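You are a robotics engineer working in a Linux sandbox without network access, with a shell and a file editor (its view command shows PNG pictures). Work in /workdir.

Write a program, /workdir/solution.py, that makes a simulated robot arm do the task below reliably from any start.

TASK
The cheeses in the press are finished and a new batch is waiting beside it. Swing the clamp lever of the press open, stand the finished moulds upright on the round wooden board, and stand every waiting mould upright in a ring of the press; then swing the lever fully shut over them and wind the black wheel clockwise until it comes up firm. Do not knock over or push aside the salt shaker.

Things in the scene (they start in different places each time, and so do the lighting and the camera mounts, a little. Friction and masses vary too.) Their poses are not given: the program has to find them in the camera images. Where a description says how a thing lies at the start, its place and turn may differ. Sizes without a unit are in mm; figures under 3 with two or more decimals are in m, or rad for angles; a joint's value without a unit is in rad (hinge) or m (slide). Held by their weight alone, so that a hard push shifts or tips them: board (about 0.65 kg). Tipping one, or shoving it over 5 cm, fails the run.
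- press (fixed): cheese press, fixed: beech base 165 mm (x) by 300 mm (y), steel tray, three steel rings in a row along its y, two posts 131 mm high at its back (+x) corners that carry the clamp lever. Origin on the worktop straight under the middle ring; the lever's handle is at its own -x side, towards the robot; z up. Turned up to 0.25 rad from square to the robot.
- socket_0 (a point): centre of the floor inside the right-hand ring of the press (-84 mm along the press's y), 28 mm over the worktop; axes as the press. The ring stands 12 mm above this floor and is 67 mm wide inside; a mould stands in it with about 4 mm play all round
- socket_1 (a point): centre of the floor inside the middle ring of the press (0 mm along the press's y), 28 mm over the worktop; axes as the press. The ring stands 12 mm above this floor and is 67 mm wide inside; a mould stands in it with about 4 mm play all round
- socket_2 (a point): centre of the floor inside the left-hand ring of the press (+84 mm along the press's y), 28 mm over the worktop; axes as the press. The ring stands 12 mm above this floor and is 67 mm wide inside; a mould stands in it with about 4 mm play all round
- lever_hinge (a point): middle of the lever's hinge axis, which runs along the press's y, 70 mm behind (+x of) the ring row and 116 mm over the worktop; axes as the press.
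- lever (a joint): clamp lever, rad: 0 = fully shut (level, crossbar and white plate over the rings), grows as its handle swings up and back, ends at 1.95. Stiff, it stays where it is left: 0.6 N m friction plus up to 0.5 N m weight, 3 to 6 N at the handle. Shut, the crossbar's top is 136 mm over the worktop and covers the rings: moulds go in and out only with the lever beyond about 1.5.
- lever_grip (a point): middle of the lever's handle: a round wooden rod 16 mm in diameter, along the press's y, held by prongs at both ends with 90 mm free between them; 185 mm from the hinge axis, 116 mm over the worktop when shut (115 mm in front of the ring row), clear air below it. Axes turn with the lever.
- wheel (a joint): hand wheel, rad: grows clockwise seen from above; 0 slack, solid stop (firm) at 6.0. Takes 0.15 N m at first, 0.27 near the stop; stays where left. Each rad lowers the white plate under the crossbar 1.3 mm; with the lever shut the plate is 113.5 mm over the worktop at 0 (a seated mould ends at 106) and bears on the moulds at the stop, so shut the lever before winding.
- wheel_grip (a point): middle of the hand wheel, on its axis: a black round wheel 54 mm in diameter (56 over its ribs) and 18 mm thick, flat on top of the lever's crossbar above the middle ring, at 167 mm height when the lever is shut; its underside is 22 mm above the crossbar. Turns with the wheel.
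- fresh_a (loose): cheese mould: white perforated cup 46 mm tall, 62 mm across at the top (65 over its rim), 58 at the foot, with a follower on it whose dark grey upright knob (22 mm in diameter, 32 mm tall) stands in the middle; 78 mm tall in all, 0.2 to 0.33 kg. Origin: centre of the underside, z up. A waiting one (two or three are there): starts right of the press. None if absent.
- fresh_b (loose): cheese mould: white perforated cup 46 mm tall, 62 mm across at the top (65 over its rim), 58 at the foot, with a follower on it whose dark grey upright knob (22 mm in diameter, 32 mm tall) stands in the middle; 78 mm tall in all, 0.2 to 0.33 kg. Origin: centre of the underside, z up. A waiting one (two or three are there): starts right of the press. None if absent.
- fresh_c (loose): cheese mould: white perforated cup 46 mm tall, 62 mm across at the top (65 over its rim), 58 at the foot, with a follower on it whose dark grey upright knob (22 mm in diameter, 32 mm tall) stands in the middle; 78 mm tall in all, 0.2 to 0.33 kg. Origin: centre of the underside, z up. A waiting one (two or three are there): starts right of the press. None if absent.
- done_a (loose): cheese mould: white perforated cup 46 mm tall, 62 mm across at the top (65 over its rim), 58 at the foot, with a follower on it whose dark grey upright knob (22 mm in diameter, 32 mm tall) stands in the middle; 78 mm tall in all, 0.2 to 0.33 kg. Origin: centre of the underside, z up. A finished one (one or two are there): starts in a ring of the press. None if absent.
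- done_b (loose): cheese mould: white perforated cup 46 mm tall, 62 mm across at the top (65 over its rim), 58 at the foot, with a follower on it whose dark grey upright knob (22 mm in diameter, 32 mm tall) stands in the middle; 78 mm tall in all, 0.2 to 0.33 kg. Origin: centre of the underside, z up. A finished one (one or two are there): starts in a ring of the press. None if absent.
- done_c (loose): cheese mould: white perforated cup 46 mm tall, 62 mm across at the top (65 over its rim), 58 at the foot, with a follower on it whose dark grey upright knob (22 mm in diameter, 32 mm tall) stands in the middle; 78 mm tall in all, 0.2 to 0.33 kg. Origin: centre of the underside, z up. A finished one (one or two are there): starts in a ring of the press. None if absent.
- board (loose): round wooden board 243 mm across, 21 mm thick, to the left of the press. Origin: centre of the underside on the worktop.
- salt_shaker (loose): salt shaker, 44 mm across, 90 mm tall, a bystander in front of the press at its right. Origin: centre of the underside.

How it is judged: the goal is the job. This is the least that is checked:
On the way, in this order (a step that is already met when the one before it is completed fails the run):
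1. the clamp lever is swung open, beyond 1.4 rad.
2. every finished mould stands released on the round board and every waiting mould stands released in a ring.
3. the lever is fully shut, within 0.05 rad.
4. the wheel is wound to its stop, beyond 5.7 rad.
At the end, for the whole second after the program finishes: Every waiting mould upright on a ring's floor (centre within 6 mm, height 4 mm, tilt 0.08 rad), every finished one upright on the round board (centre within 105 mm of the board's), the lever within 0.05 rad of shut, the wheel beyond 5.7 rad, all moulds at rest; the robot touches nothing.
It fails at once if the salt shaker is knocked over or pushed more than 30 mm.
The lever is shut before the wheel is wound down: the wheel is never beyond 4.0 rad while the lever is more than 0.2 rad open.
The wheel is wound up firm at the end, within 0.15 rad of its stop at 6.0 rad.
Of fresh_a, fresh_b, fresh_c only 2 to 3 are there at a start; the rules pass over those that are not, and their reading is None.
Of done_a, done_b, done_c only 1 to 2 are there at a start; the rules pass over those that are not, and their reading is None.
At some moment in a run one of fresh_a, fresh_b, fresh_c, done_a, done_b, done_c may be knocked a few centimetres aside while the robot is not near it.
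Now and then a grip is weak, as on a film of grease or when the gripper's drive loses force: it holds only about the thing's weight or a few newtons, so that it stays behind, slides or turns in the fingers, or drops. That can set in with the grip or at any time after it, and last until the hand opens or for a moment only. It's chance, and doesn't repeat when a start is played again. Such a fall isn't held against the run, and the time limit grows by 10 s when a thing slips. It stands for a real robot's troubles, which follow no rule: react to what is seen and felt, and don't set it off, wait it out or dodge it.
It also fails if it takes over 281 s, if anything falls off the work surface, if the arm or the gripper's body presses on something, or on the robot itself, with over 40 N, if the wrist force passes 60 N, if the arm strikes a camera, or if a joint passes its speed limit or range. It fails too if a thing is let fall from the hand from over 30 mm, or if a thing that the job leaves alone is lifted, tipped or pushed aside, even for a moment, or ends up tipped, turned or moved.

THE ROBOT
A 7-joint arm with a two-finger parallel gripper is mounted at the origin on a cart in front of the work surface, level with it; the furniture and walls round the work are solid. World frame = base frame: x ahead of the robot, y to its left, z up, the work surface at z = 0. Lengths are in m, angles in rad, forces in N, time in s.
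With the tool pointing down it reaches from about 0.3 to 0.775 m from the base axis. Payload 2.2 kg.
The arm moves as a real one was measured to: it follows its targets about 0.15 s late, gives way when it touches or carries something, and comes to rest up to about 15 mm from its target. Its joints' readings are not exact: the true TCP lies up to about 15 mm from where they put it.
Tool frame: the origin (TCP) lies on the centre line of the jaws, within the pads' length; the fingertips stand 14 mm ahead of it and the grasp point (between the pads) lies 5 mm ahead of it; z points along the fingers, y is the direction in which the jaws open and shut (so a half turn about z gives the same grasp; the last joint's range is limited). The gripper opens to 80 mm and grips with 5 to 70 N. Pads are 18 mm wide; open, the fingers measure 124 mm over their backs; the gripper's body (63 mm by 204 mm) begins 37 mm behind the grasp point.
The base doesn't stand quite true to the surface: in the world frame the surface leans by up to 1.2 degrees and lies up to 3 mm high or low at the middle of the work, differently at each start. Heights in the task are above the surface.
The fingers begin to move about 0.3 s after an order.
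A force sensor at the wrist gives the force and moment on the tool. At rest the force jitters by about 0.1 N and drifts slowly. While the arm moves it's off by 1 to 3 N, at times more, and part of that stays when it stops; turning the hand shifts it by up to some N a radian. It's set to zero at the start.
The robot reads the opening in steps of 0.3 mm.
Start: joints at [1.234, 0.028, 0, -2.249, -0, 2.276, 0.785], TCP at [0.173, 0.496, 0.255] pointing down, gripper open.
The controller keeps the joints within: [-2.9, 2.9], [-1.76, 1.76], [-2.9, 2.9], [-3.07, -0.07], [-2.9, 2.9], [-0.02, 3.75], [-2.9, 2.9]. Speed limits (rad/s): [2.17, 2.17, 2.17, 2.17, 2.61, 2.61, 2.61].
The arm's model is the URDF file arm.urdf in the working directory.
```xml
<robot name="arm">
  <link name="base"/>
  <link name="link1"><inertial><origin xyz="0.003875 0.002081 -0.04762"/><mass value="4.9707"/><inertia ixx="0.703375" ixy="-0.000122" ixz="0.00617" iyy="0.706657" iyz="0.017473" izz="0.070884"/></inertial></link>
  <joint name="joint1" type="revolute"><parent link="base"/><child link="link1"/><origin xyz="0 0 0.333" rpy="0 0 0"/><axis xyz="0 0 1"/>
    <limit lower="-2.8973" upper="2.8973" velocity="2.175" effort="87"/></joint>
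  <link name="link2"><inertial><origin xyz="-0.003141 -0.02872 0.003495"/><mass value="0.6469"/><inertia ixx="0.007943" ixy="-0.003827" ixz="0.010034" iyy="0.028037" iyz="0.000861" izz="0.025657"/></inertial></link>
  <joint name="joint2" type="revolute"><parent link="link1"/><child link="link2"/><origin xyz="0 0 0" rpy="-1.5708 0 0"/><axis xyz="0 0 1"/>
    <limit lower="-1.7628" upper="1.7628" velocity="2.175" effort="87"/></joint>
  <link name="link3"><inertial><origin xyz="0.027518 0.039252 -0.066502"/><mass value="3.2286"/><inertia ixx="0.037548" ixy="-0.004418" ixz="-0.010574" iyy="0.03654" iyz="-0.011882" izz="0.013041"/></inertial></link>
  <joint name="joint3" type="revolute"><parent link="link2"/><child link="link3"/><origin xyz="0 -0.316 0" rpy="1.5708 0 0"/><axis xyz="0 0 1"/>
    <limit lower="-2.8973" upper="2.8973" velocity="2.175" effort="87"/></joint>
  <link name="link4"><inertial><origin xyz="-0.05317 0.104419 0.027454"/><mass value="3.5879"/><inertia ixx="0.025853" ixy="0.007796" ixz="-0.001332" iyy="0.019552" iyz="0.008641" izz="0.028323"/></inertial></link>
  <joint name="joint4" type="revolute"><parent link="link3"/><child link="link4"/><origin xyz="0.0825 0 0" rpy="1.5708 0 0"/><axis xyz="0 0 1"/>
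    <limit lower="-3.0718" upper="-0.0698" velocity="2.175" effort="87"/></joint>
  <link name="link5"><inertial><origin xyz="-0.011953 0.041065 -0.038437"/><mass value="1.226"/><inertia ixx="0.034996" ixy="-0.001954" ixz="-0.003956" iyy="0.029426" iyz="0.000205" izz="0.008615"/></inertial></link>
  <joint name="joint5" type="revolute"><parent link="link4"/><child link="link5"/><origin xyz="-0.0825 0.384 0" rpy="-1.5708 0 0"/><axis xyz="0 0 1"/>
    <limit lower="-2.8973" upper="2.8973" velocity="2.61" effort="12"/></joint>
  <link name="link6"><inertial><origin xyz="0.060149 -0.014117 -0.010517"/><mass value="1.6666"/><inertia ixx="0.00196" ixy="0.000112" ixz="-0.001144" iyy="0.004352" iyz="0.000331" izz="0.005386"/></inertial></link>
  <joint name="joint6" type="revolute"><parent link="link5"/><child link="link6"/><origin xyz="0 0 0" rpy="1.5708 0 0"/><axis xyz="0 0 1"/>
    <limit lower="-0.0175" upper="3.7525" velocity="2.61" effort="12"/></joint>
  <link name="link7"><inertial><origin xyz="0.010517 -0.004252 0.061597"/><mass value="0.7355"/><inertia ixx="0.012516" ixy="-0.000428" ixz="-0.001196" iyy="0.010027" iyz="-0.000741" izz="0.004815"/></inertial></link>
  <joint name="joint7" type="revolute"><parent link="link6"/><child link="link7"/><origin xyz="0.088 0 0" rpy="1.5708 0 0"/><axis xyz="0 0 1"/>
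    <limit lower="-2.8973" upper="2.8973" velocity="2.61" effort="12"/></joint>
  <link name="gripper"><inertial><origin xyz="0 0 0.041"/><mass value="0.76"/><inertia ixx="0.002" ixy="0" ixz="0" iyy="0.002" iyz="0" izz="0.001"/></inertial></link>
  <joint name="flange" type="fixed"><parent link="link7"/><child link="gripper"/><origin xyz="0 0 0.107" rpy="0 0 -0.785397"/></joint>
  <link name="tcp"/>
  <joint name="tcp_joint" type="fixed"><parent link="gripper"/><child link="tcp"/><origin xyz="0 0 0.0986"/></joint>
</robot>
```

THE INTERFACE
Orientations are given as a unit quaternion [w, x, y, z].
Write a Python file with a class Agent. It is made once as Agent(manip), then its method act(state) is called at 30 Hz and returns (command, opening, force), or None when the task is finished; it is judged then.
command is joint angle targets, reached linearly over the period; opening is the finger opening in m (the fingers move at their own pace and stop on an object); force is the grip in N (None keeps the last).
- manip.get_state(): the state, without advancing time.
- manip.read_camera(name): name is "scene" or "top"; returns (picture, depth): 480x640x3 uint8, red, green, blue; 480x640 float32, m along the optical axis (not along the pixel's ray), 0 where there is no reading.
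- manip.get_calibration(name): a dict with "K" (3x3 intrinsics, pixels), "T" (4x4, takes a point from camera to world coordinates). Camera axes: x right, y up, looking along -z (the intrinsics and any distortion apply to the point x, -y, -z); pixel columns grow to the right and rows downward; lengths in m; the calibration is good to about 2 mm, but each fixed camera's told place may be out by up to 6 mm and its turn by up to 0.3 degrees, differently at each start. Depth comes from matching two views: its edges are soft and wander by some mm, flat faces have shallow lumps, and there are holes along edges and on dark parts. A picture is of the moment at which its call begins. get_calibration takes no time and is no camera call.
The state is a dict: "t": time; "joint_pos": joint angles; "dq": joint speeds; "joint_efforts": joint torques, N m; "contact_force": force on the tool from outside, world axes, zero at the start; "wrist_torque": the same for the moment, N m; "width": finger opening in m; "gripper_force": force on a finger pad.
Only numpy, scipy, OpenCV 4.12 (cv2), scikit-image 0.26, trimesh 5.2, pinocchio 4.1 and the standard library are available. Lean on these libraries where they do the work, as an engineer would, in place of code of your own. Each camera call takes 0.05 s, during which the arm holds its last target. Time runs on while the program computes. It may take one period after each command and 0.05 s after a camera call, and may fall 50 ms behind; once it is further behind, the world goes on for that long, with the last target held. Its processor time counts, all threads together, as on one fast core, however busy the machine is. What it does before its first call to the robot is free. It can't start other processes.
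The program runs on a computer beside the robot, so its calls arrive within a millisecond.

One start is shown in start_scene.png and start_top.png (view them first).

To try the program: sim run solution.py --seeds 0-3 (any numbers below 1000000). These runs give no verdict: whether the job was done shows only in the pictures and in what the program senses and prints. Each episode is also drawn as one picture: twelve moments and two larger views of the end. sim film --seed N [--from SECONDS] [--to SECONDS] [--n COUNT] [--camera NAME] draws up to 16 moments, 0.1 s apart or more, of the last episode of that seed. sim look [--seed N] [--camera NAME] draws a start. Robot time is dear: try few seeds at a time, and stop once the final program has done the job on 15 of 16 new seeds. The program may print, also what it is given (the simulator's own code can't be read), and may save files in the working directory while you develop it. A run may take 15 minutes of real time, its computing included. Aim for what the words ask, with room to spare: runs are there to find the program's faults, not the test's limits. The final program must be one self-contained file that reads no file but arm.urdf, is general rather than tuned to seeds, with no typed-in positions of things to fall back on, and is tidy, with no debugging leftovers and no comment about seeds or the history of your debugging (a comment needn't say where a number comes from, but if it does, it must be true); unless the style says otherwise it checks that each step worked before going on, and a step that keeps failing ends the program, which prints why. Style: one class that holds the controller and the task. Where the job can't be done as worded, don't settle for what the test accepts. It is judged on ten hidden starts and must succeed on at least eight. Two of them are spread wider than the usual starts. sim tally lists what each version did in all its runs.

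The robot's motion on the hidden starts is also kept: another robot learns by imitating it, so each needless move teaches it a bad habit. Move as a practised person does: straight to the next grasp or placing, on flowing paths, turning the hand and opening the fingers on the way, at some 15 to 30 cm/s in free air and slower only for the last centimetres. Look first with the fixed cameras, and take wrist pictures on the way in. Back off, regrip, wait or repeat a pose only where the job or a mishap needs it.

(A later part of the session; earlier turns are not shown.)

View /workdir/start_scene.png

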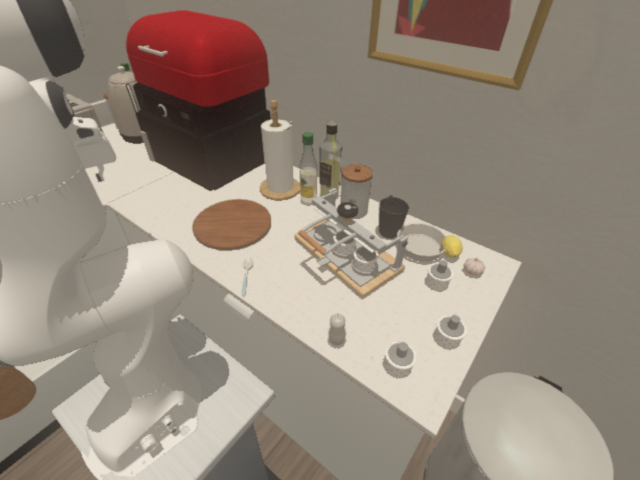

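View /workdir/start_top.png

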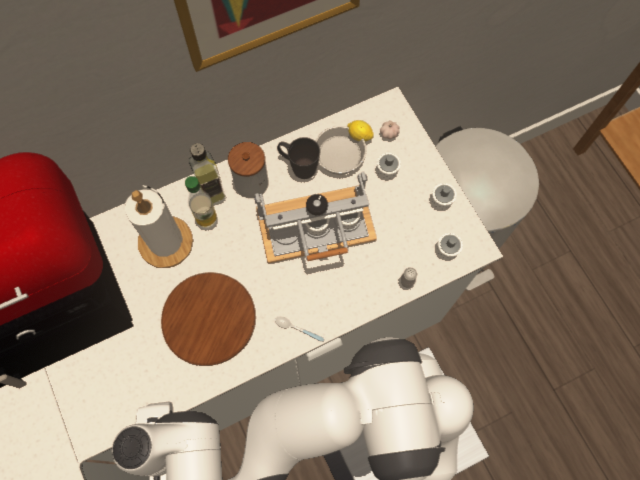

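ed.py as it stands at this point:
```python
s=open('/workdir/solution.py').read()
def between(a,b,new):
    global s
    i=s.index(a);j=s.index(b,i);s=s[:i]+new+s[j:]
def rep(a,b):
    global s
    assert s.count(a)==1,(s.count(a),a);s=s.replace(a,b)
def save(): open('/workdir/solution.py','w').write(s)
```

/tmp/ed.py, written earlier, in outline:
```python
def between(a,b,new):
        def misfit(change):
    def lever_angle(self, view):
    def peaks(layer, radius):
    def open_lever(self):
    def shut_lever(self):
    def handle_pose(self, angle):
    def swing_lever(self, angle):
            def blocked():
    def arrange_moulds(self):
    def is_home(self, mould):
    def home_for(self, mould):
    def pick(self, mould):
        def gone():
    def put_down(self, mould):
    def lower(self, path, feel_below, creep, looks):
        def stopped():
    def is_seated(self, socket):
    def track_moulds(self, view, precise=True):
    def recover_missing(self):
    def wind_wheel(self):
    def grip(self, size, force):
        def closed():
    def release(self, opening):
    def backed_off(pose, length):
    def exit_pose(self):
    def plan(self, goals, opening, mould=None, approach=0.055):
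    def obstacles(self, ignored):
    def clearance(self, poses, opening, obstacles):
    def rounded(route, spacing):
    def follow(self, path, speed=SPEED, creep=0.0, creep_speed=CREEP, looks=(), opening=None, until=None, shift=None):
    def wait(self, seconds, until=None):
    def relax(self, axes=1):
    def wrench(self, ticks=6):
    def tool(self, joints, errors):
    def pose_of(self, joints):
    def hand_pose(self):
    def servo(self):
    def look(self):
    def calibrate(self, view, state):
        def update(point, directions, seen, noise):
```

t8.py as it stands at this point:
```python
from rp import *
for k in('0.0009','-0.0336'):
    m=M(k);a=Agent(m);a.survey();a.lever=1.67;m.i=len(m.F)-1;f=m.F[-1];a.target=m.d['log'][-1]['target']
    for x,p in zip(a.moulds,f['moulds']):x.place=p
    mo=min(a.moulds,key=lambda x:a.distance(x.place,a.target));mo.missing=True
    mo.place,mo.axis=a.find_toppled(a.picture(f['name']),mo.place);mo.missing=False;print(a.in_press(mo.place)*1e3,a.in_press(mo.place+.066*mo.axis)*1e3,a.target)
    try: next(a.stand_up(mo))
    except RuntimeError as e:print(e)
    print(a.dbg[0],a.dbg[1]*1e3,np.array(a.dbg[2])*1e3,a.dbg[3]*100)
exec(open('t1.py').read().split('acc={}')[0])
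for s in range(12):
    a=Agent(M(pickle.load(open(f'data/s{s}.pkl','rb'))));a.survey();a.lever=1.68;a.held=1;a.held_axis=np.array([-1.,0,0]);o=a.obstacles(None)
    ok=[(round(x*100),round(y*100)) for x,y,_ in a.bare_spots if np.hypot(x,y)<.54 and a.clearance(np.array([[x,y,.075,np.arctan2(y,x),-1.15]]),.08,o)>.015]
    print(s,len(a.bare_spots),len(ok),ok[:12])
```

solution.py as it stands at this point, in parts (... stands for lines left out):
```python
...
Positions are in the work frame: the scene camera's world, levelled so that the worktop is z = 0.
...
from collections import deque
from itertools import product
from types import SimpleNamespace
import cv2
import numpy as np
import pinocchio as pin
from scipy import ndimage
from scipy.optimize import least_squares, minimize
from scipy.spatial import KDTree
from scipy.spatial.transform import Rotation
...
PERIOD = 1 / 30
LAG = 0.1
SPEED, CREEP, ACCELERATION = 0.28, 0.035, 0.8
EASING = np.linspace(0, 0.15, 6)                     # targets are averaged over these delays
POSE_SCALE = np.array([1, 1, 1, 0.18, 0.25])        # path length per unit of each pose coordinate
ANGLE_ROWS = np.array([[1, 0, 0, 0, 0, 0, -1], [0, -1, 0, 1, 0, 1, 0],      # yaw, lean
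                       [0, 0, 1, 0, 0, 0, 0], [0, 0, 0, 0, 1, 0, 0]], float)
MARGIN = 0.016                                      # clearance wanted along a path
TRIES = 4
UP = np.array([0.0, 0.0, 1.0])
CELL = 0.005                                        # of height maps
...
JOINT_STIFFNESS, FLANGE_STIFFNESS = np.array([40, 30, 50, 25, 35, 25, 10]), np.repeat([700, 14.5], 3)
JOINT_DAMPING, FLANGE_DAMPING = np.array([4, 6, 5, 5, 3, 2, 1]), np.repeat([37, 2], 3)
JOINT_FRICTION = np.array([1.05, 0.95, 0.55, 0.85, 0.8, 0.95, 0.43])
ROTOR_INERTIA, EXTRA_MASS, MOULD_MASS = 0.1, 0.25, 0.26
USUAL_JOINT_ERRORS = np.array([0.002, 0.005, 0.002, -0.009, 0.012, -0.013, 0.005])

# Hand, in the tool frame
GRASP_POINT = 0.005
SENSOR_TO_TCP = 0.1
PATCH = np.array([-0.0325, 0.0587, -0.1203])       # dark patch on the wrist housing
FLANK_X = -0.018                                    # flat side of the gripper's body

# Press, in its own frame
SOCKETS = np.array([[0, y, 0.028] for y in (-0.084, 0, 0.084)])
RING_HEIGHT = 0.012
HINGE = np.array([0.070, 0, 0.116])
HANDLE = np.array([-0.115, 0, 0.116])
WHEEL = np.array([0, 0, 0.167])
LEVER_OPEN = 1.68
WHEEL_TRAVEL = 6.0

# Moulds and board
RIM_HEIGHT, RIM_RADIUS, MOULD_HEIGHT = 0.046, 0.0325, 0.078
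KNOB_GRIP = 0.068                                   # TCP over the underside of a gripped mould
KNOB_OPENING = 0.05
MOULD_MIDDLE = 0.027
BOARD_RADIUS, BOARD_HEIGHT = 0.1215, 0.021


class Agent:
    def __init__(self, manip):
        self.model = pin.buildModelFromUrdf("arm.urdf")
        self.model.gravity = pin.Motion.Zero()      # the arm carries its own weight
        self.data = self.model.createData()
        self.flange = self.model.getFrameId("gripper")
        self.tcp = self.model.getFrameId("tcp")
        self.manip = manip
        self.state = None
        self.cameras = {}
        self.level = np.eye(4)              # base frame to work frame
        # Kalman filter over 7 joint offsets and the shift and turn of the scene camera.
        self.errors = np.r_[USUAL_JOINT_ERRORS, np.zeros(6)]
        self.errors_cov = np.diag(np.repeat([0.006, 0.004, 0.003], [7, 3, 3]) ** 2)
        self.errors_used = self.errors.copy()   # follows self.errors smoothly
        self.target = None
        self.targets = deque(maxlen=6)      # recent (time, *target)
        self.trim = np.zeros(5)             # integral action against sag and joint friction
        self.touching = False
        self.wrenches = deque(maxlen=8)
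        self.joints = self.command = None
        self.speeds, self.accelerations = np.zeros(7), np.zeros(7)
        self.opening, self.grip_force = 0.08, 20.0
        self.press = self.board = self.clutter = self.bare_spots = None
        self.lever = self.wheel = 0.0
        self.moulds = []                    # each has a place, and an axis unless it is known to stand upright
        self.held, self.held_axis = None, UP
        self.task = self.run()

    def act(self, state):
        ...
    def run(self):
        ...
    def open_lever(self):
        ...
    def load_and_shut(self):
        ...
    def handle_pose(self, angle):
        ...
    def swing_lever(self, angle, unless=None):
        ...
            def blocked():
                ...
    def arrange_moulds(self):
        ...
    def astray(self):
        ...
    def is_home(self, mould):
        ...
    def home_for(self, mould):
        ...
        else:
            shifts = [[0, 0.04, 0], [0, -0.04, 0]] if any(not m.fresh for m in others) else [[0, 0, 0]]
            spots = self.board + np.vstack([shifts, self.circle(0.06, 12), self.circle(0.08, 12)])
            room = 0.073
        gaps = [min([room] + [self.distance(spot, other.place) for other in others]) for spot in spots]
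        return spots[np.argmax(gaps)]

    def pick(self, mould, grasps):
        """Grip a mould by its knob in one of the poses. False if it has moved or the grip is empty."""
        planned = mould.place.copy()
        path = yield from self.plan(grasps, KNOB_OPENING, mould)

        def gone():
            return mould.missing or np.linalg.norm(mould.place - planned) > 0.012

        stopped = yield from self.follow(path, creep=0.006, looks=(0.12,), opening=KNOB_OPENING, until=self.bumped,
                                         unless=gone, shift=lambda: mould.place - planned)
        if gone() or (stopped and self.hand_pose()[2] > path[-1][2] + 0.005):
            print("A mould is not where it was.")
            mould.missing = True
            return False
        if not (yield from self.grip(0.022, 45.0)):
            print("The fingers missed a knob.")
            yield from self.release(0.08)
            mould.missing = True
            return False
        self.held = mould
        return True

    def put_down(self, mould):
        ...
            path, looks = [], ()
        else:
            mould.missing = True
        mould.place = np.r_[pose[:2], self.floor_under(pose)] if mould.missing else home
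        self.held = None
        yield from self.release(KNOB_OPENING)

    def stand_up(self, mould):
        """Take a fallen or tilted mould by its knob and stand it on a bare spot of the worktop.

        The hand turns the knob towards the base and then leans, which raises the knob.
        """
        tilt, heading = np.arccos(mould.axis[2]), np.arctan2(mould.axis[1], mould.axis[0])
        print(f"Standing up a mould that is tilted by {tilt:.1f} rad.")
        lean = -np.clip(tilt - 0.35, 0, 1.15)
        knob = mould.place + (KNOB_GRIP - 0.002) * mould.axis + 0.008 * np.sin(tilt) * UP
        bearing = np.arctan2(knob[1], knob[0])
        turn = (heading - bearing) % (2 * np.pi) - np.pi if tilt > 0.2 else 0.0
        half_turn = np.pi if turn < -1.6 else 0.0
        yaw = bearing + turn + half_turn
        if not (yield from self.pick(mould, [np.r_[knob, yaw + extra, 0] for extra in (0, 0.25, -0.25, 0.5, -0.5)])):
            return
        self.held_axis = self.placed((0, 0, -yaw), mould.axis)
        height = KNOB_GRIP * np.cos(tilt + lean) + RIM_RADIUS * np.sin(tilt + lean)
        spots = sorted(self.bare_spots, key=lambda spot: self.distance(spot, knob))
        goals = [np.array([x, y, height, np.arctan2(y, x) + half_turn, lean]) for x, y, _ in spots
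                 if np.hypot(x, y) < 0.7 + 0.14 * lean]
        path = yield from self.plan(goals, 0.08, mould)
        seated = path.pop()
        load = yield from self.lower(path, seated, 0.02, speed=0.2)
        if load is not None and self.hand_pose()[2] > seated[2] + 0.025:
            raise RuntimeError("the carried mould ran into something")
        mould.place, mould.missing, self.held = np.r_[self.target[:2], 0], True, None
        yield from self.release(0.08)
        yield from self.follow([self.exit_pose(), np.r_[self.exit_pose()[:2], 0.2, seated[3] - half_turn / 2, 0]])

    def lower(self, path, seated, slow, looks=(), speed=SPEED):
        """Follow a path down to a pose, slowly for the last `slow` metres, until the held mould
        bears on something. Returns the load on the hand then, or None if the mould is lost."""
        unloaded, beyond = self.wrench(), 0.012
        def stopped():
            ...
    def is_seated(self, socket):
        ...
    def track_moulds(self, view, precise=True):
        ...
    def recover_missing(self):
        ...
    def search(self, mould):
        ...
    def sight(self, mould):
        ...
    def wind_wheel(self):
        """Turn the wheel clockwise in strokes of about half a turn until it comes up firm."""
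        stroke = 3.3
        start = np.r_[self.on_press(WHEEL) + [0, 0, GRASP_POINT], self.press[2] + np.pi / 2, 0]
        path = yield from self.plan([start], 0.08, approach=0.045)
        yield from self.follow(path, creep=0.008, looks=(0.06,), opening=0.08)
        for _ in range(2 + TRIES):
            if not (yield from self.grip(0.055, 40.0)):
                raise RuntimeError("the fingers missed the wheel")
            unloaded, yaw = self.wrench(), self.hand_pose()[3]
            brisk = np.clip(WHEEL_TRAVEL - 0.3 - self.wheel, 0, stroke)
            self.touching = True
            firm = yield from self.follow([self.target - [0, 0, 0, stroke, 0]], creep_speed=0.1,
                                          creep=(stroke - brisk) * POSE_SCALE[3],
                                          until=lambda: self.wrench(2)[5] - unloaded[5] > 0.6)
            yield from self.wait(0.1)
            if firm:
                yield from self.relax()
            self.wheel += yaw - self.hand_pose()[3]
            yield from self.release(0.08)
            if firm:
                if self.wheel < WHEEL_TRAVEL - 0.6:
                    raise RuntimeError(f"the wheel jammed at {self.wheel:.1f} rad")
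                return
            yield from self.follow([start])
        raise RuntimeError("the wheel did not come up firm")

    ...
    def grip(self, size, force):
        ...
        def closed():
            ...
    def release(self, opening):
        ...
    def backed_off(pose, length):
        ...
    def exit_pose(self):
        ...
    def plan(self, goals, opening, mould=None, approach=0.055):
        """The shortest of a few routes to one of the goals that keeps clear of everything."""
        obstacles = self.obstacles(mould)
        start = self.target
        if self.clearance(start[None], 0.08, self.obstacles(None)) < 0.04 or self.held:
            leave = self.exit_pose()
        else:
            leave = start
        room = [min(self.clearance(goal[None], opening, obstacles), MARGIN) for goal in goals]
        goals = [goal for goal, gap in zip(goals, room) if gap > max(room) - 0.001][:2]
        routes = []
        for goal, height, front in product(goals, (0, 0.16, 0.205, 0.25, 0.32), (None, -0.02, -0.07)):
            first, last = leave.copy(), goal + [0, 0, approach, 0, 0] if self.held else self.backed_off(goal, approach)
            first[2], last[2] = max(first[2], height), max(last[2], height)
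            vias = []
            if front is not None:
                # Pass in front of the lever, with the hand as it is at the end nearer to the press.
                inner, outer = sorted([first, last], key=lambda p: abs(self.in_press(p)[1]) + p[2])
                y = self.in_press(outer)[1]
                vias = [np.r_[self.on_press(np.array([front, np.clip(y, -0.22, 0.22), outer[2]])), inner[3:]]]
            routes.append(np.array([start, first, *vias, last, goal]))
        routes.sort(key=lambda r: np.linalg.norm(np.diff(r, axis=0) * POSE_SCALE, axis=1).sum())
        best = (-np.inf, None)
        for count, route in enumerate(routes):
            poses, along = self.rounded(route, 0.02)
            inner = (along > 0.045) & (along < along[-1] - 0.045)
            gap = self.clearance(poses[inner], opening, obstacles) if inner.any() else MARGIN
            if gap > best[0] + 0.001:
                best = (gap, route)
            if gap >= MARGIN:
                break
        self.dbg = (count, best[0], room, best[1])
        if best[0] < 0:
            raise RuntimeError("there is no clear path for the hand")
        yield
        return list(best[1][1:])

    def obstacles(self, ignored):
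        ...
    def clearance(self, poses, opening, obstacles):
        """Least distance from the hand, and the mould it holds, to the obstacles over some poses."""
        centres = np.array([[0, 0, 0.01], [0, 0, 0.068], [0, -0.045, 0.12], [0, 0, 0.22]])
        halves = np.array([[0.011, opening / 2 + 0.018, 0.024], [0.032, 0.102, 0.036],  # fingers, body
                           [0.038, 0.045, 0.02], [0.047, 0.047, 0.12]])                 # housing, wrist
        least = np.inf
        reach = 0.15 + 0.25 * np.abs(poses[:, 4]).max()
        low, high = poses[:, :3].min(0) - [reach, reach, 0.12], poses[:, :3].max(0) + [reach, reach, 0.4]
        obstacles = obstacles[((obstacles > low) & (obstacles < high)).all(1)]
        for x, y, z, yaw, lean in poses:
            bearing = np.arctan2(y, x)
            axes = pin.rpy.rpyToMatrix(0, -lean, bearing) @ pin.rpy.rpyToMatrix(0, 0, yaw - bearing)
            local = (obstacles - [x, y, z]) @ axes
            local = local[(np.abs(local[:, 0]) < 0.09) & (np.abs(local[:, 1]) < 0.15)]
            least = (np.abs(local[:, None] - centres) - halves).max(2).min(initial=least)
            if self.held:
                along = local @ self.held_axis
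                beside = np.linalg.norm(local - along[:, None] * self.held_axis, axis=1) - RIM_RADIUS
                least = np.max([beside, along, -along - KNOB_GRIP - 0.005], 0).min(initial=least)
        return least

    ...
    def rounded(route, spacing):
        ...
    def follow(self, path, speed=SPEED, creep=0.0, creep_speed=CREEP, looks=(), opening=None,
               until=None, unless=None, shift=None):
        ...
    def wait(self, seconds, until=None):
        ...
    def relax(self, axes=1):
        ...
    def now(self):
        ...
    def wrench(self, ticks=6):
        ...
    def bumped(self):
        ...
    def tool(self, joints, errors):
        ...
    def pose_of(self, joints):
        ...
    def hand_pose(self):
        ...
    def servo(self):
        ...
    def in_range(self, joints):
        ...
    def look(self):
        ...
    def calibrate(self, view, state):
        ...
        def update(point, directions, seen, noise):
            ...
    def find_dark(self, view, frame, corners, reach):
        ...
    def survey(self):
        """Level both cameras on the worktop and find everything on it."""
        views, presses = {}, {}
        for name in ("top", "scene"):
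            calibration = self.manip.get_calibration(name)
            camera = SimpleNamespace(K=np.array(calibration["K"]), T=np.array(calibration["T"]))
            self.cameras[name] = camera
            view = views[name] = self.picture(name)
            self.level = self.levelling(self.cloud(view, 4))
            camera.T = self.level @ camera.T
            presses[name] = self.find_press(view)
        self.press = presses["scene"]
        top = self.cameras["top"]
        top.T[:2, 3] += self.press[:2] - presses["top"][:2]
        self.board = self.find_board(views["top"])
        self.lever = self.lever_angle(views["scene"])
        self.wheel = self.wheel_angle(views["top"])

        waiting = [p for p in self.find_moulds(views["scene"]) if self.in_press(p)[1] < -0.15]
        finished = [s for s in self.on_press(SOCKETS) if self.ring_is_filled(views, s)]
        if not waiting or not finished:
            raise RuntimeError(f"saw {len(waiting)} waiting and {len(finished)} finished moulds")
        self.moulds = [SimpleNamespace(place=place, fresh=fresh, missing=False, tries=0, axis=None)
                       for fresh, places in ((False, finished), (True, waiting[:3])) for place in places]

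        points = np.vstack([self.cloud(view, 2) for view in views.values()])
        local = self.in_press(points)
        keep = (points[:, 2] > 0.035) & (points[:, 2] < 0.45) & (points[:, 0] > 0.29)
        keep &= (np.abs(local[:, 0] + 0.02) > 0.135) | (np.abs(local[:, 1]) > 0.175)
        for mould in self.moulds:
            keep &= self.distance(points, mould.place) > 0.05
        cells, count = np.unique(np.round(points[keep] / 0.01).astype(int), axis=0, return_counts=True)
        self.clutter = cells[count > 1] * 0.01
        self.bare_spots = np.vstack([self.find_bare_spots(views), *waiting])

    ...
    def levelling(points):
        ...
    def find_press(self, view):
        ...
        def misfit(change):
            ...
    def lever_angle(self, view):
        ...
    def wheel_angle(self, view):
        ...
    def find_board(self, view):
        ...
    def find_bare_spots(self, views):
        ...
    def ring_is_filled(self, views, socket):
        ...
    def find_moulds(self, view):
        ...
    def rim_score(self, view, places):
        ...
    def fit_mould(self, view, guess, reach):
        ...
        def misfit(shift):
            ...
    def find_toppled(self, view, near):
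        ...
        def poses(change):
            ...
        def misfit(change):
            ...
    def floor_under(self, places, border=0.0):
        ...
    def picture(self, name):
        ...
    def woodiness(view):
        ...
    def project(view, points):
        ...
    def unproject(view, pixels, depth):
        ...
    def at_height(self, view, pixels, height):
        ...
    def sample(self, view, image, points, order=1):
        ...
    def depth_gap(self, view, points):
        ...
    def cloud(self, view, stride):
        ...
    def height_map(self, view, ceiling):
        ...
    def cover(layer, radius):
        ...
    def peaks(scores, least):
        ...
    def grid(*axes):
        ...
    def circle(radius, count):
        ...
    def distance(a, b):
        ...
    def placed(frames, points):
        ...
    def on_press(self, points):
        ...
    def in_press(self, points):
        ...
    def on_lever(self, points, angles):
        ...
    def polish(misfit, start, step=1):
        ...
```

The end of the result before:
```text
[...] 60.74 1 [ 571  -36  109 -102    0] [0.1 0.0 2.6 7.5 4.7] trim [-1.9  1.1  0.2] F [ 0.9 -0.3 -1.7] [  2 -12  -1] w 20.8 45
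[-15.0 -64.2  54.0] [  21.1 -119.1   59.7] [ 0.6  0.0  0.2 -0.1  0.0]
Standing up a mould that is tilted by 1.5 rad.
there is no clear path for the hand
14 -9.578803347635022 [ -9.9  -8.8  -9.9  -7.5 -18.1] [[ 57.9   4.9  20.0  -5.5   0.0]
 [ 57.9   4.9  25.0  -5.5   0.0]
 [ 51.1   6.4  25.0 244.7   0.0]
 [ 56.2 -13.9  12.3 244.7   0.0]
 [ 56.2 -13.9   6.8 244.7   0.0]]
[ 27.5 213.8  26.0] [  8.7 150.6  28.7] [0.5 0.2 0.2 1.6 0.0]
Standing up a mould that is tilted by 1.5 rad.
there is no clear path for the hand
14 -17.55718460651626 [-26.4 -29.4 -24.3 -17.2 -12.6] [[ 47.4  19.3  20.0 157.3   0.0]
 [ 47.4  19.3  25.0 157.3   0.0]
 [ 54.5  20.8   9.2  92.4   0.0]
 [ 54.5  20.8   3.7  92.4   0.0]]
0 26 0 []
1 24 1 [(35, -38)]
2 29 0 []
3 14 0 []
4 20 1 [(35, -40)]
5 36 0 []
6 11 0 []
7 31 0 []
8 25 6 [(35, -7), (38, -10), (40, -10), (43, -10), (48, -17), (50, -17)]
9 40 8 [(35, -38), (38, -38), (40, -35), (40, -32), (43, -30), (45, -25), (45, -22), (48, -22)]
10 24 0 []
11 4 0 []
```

```bash
cd /workdir; export OMP_NUM_THREADS=1 OPENBLAS_NUM_THREADS=1; python3 - <<'E'
from ed import *
between("    def stand_up","        path = yield from self.plan(goals, 0.08, mould)",'''    def stand_up(self, mould):
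        """Stand a fallen or tilted mould on a bare spot, taking it by the knob or else by the cup.

        The hand turns the knob towards the base and then leans, which raises the knob until the
        mould settles on its foot by itself.
        """
        tilt, heading = np.arccos(mould.axis[2]), np.arctan2(mould.axis[1], mould.axis[0])
        print(f"Standing up a mould that is tilted by {tilt:.1f} rad.")
        lean = -np.clip(tilt - 0.45, 0, 1.1)
        bearing = np.arctan2(mould.place[1], mould.place[0])
        turn = (heading - bearing) % (2 * np.pi) - np.pi if tilt > 0.2 else 0.0
        half_turn = np.pi if turn < -1.3 else 0.0
        yaw = bearing + turn + half_turn
        holds, obstacles = [], self.obstacles(mould)
        for length, size, opening in [(0.066, KNOB_SIZE, KNOB_OPENING), (0.033, CUP_SIZE, WIDE_OPEN)][:1 + (tilt > 1)]:
            point = mould.place + length * mould.axis + 0.008 * np.sin(tilt) * UP
            grasps = [np.r_[point, yaw + skew, 0] for skew in (0, 0.12, -0.12)]
            room = max(self.clearance(grasp[None], opening, obstacles) for grasp in grasps)
            holds.append((min(room, 0.001), length, (grasps, size, opening)))
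        _, length, hold = max(holds, key=lambda hold: hold[0])
        if not (yield from self.pick(mould, *hold)):
            return
        self.held_axis = self.placed((0, 0, -yaw), mould.axis)
        height = length * np.cos(tilt + lean) + RIM_RADIUS * np.sin(tilt + lean) + 0.004
        spots = sorted(self.bare_spots, key=lambda spot: self.distance(spot, mould.place))
        goals = [np.array([x, y, z + height, np.arctan2(y, x) + half_turn, lean]) for x, y, z in spots
                 if np.hypot(x, y) < 0.7 + 0.14 * lean]
''')
rep("self.plan(goals, 0.08, mould)","self.plan(goals, WIDE_OPEN, mould)")
rep("np.r_[self.target[:2], 0], True, None","np.r_[self.target[:2], self.floor_under(self.target)], True, None")
rep('''    def pick(self, mould, grasps):
        """Grip a mould by its knob in one of the poses.''','''    def pick(self, mould, grasps, size=KNOB_SIZE, opening=KNOB_OPENING):
        """Grip a mould in one of the poses.''')
rep("self.plan(grasps, KNOB_OPENING, mould)","self.plan(grasps, opening, mould)");rep("looks=(0.12,), opening=KNOB_OPENING","looks=(0.12,), opening=opening")
rep("self.grip(0.022, 45.0)","self.grip(size, 45.0)");rep("missed a knob","missed a mould")
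rep("KNOB_OPENING = 0.05\nMOULD_MIDDLE = 0.027\n","KNOB_SIZE, CUP_SIZE, MOULD_MIDDLE = 0.022, 0.062, 0.027\n")
rep("SENSOR_TO_TCP = 0.1\n","SENSOR_TO_TCP = 0.1\nKNOB_OPENING, WIDE_OPEN = 0.05, 0.08\n")
import ed
for a,b in(("release(0.08)","release(WIDE_OPEN)"),("[start], 0.08,","[start], WIDE_OPEN,"),("opening=0.08","opening=WIDE_OPEN"),("start[None], 0.08","start[None], WIDE_OPEN"),("= 0.08, 20.0","= WIDE_OPEN, 20.0")):ed.s=ed.s.replace(a,b)
rep("[0, 0, 0.22]])","[0, 0, 0.2]])");rep("[0.047, 0.047, 0.12]])  ","[0.047, 0.047, 0.1]])   ")
rep("self.find_bare_spots(views), *waiting]","self.find_bare_spots(views), *waiting, self.board + self.circle(0.075, 24)]")
save()
E
python3 - <<'E'
s=open('t8.py').read();i=s.index('    ok=[')
open('t8.py','w').write(s[:i]+'''    ok=sorted([(round(1e3*min(.03,a.clearance(np.array([[x,y,z+.075,np.arctan2(y,x),-1.05]]),.08,o))),round(x*100),round(y*100)) for x,y,z in a.bare_spots if np.hypot(x,y)<.553])[::-1]
    print(s,len(a.bare_spots),ok[:8],[(round(x*100),round(y*100)) for x,y,z in a.bare_spots if z==0 and y>0])
''')
E
python3 t8.py
```

```text
[-15.0 -64.2  54.0] [  21.1 -119.1   59.7] [ 0.6  0.0  0.2 -0.1  0.0]
Standing up a mould that is tilted by 1.5 rad.
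there is no clear path for the hand
14 -12.40447995230478 [-7.0 -4.6 -5.9] [[ 57.9   4.9  20.0  -5.5   0.0]
 [ 57.9   4.9  25.0  -5.5   0.0]
 [ 51.1   6.4  25.0 206.7   0.0]
 [ 54.9 -10.9  12.0 206.7   0.0]
 [ 54.9 -10.9   6.5 206.7   0.0]]
[ 27.5 213.8  26.0] [  8.7 150.6  28.7] [0.5 0.2 0.2 1.6 0.0]
Standing up a mould that is tilted by 1.5 rad.
there is no clear path for the hand
14 -6.070161332638213 [-15.6  -7.4 -24.3] [[ 47.4  19.3  20.0 157.3   0.0]
 [ 47.4  19.3  25.0 157.3   0.0]
 [ 55.0  24.0  20.5 154.4   0.0]
 [ 55.0  24.0   3.5 154.4   0.0]]
0 50 [(25, 35, 5), (22, 35, 3), (18, 35, 0), (15, 40, 27), (14, 35, -2), (13, 38, 5), (10, 35, -5), (8, 45, -22)] [(35, 0), (35, 3), (35, 5), (38, 0), (38, 3), (38, 5), (40, 3), (40, 5), (40, 8), (43, 8), (43, 10), (45, 10), (45, 13)]
1 48 [(23, 35, -32), (20, 35, -2), (18, 35, -30), (17, 35, 0), (17, 35, -38), (13, 35, 3), (13, 35, -35), (11, 42, 28)] [(35, 0), (35, 3), (35, 5)]
2 53 [(14, 48, -25), (10, 45, -25), (10, 35, -30), (9, 45, 29), (9, 35, -32), (8, 38, -30), (8, 35, -35), (7, 35, 5)] [(35, 0), (35, 3), (35, 5), (38, 3), (38, 5), (38, 8), (40, 8), (43, 10)]
3 38 [(15, 35, -40), (8, 38, -40), (8, 35, -38), (5, 43, 29), (4, 50, -22), (3, 41, 29), (0, 45, 30), (0, 39, 29)] [(35, 0), (35, 3), (35, 5), (38, 8)]
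4 44 [(30, 32, 3), (26, 32, 0), (20, 35, 5), (18, 35, 3), (16, 35, -40), (14, 35, 0), (13, 40, 27), (13, 38, 8)] [(32, 0), (32, 3), (35, 0), (35, 3), (35, 5), (38, 0), (38, 3), (38, 5), (38, 8), (40, 8), (43, 10), (43, 13), (45, 13), (45, 15)]
5 60 [(23, 35, 5), (20, 35, 3), (20, 35, 0), (20, 35, -2), (19, 35, -5), (18, 35, -30), (14, 35, -35), (11, 44, 29)] [(35, 0), (35, 3), (35, 5), (38, 0), (38, 3), (38, 5), (38, 8), (40, 0), (40, 3), (40, 5), (40, 8), (43, 18)]
6 35 [(15, 42, 27), (15, 40, 27), (15, 35, 0), (14, 35, 5), (14, 35, 3), (11, 38, 27), (10, 45, 29), (8, 44, 28)] [(35, 0), (35, 3), (35, 5)]
7 55 [(26, 35, 5), (24, 35, 3), (22, 35, 0), (21, 35, -2), (21, 35, -5), (18, 35, -7), (15, 38, 8), (11, 38, 5)] [(35, 0), (35, 3), (35, 5), (38, 0), (38, 3), (38, 5), (38, 8), (40, 0), (40, 3), (40, 5), (40, 8), (45, 15)]
8 49 [(30, 50, -17), (30, 40, -10), (23, 38, -10), (21, 48, -17), (20, 35, -7), (19, 35, -5), (17, 35, -2), (16, 50, -20)] [(35, 0), (35, 3), (38, 0), (38, 3), (38, 5)]
9 64 [(30, 48, -22), (30, 45, -22), (30, 45, -25), (30, 43, -30), (30, 40, -32), (30, 40, -35), (30, 38, -38), (30, 35, -38)] [(35, 0), (35, 3), (35, 5)]
10 48 [(25, 35, 3), (23, 35, 0), (16, 38, 5), (12, 38, 3), (8, 38, 0), (8, 35, -25), (7, 43, 30), (7, 35, -22)] [(35, 0), (35, 3), (38, 0), (38, 3), (38, 5), (40, 0), (40, 3), (40, 5), (40, 8), (43, 8), (43, 10), (45, 15), (45, 18), (48, 18)]
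11 28 [(9, 41, 28), (2, 42, 27), (-3, 39, 29), (-14, 40, 8), (-15, 38, 31), (-17, 44, 27), (-17, 35, -35), (-26, 46, 27)] [(40, 8)]
```

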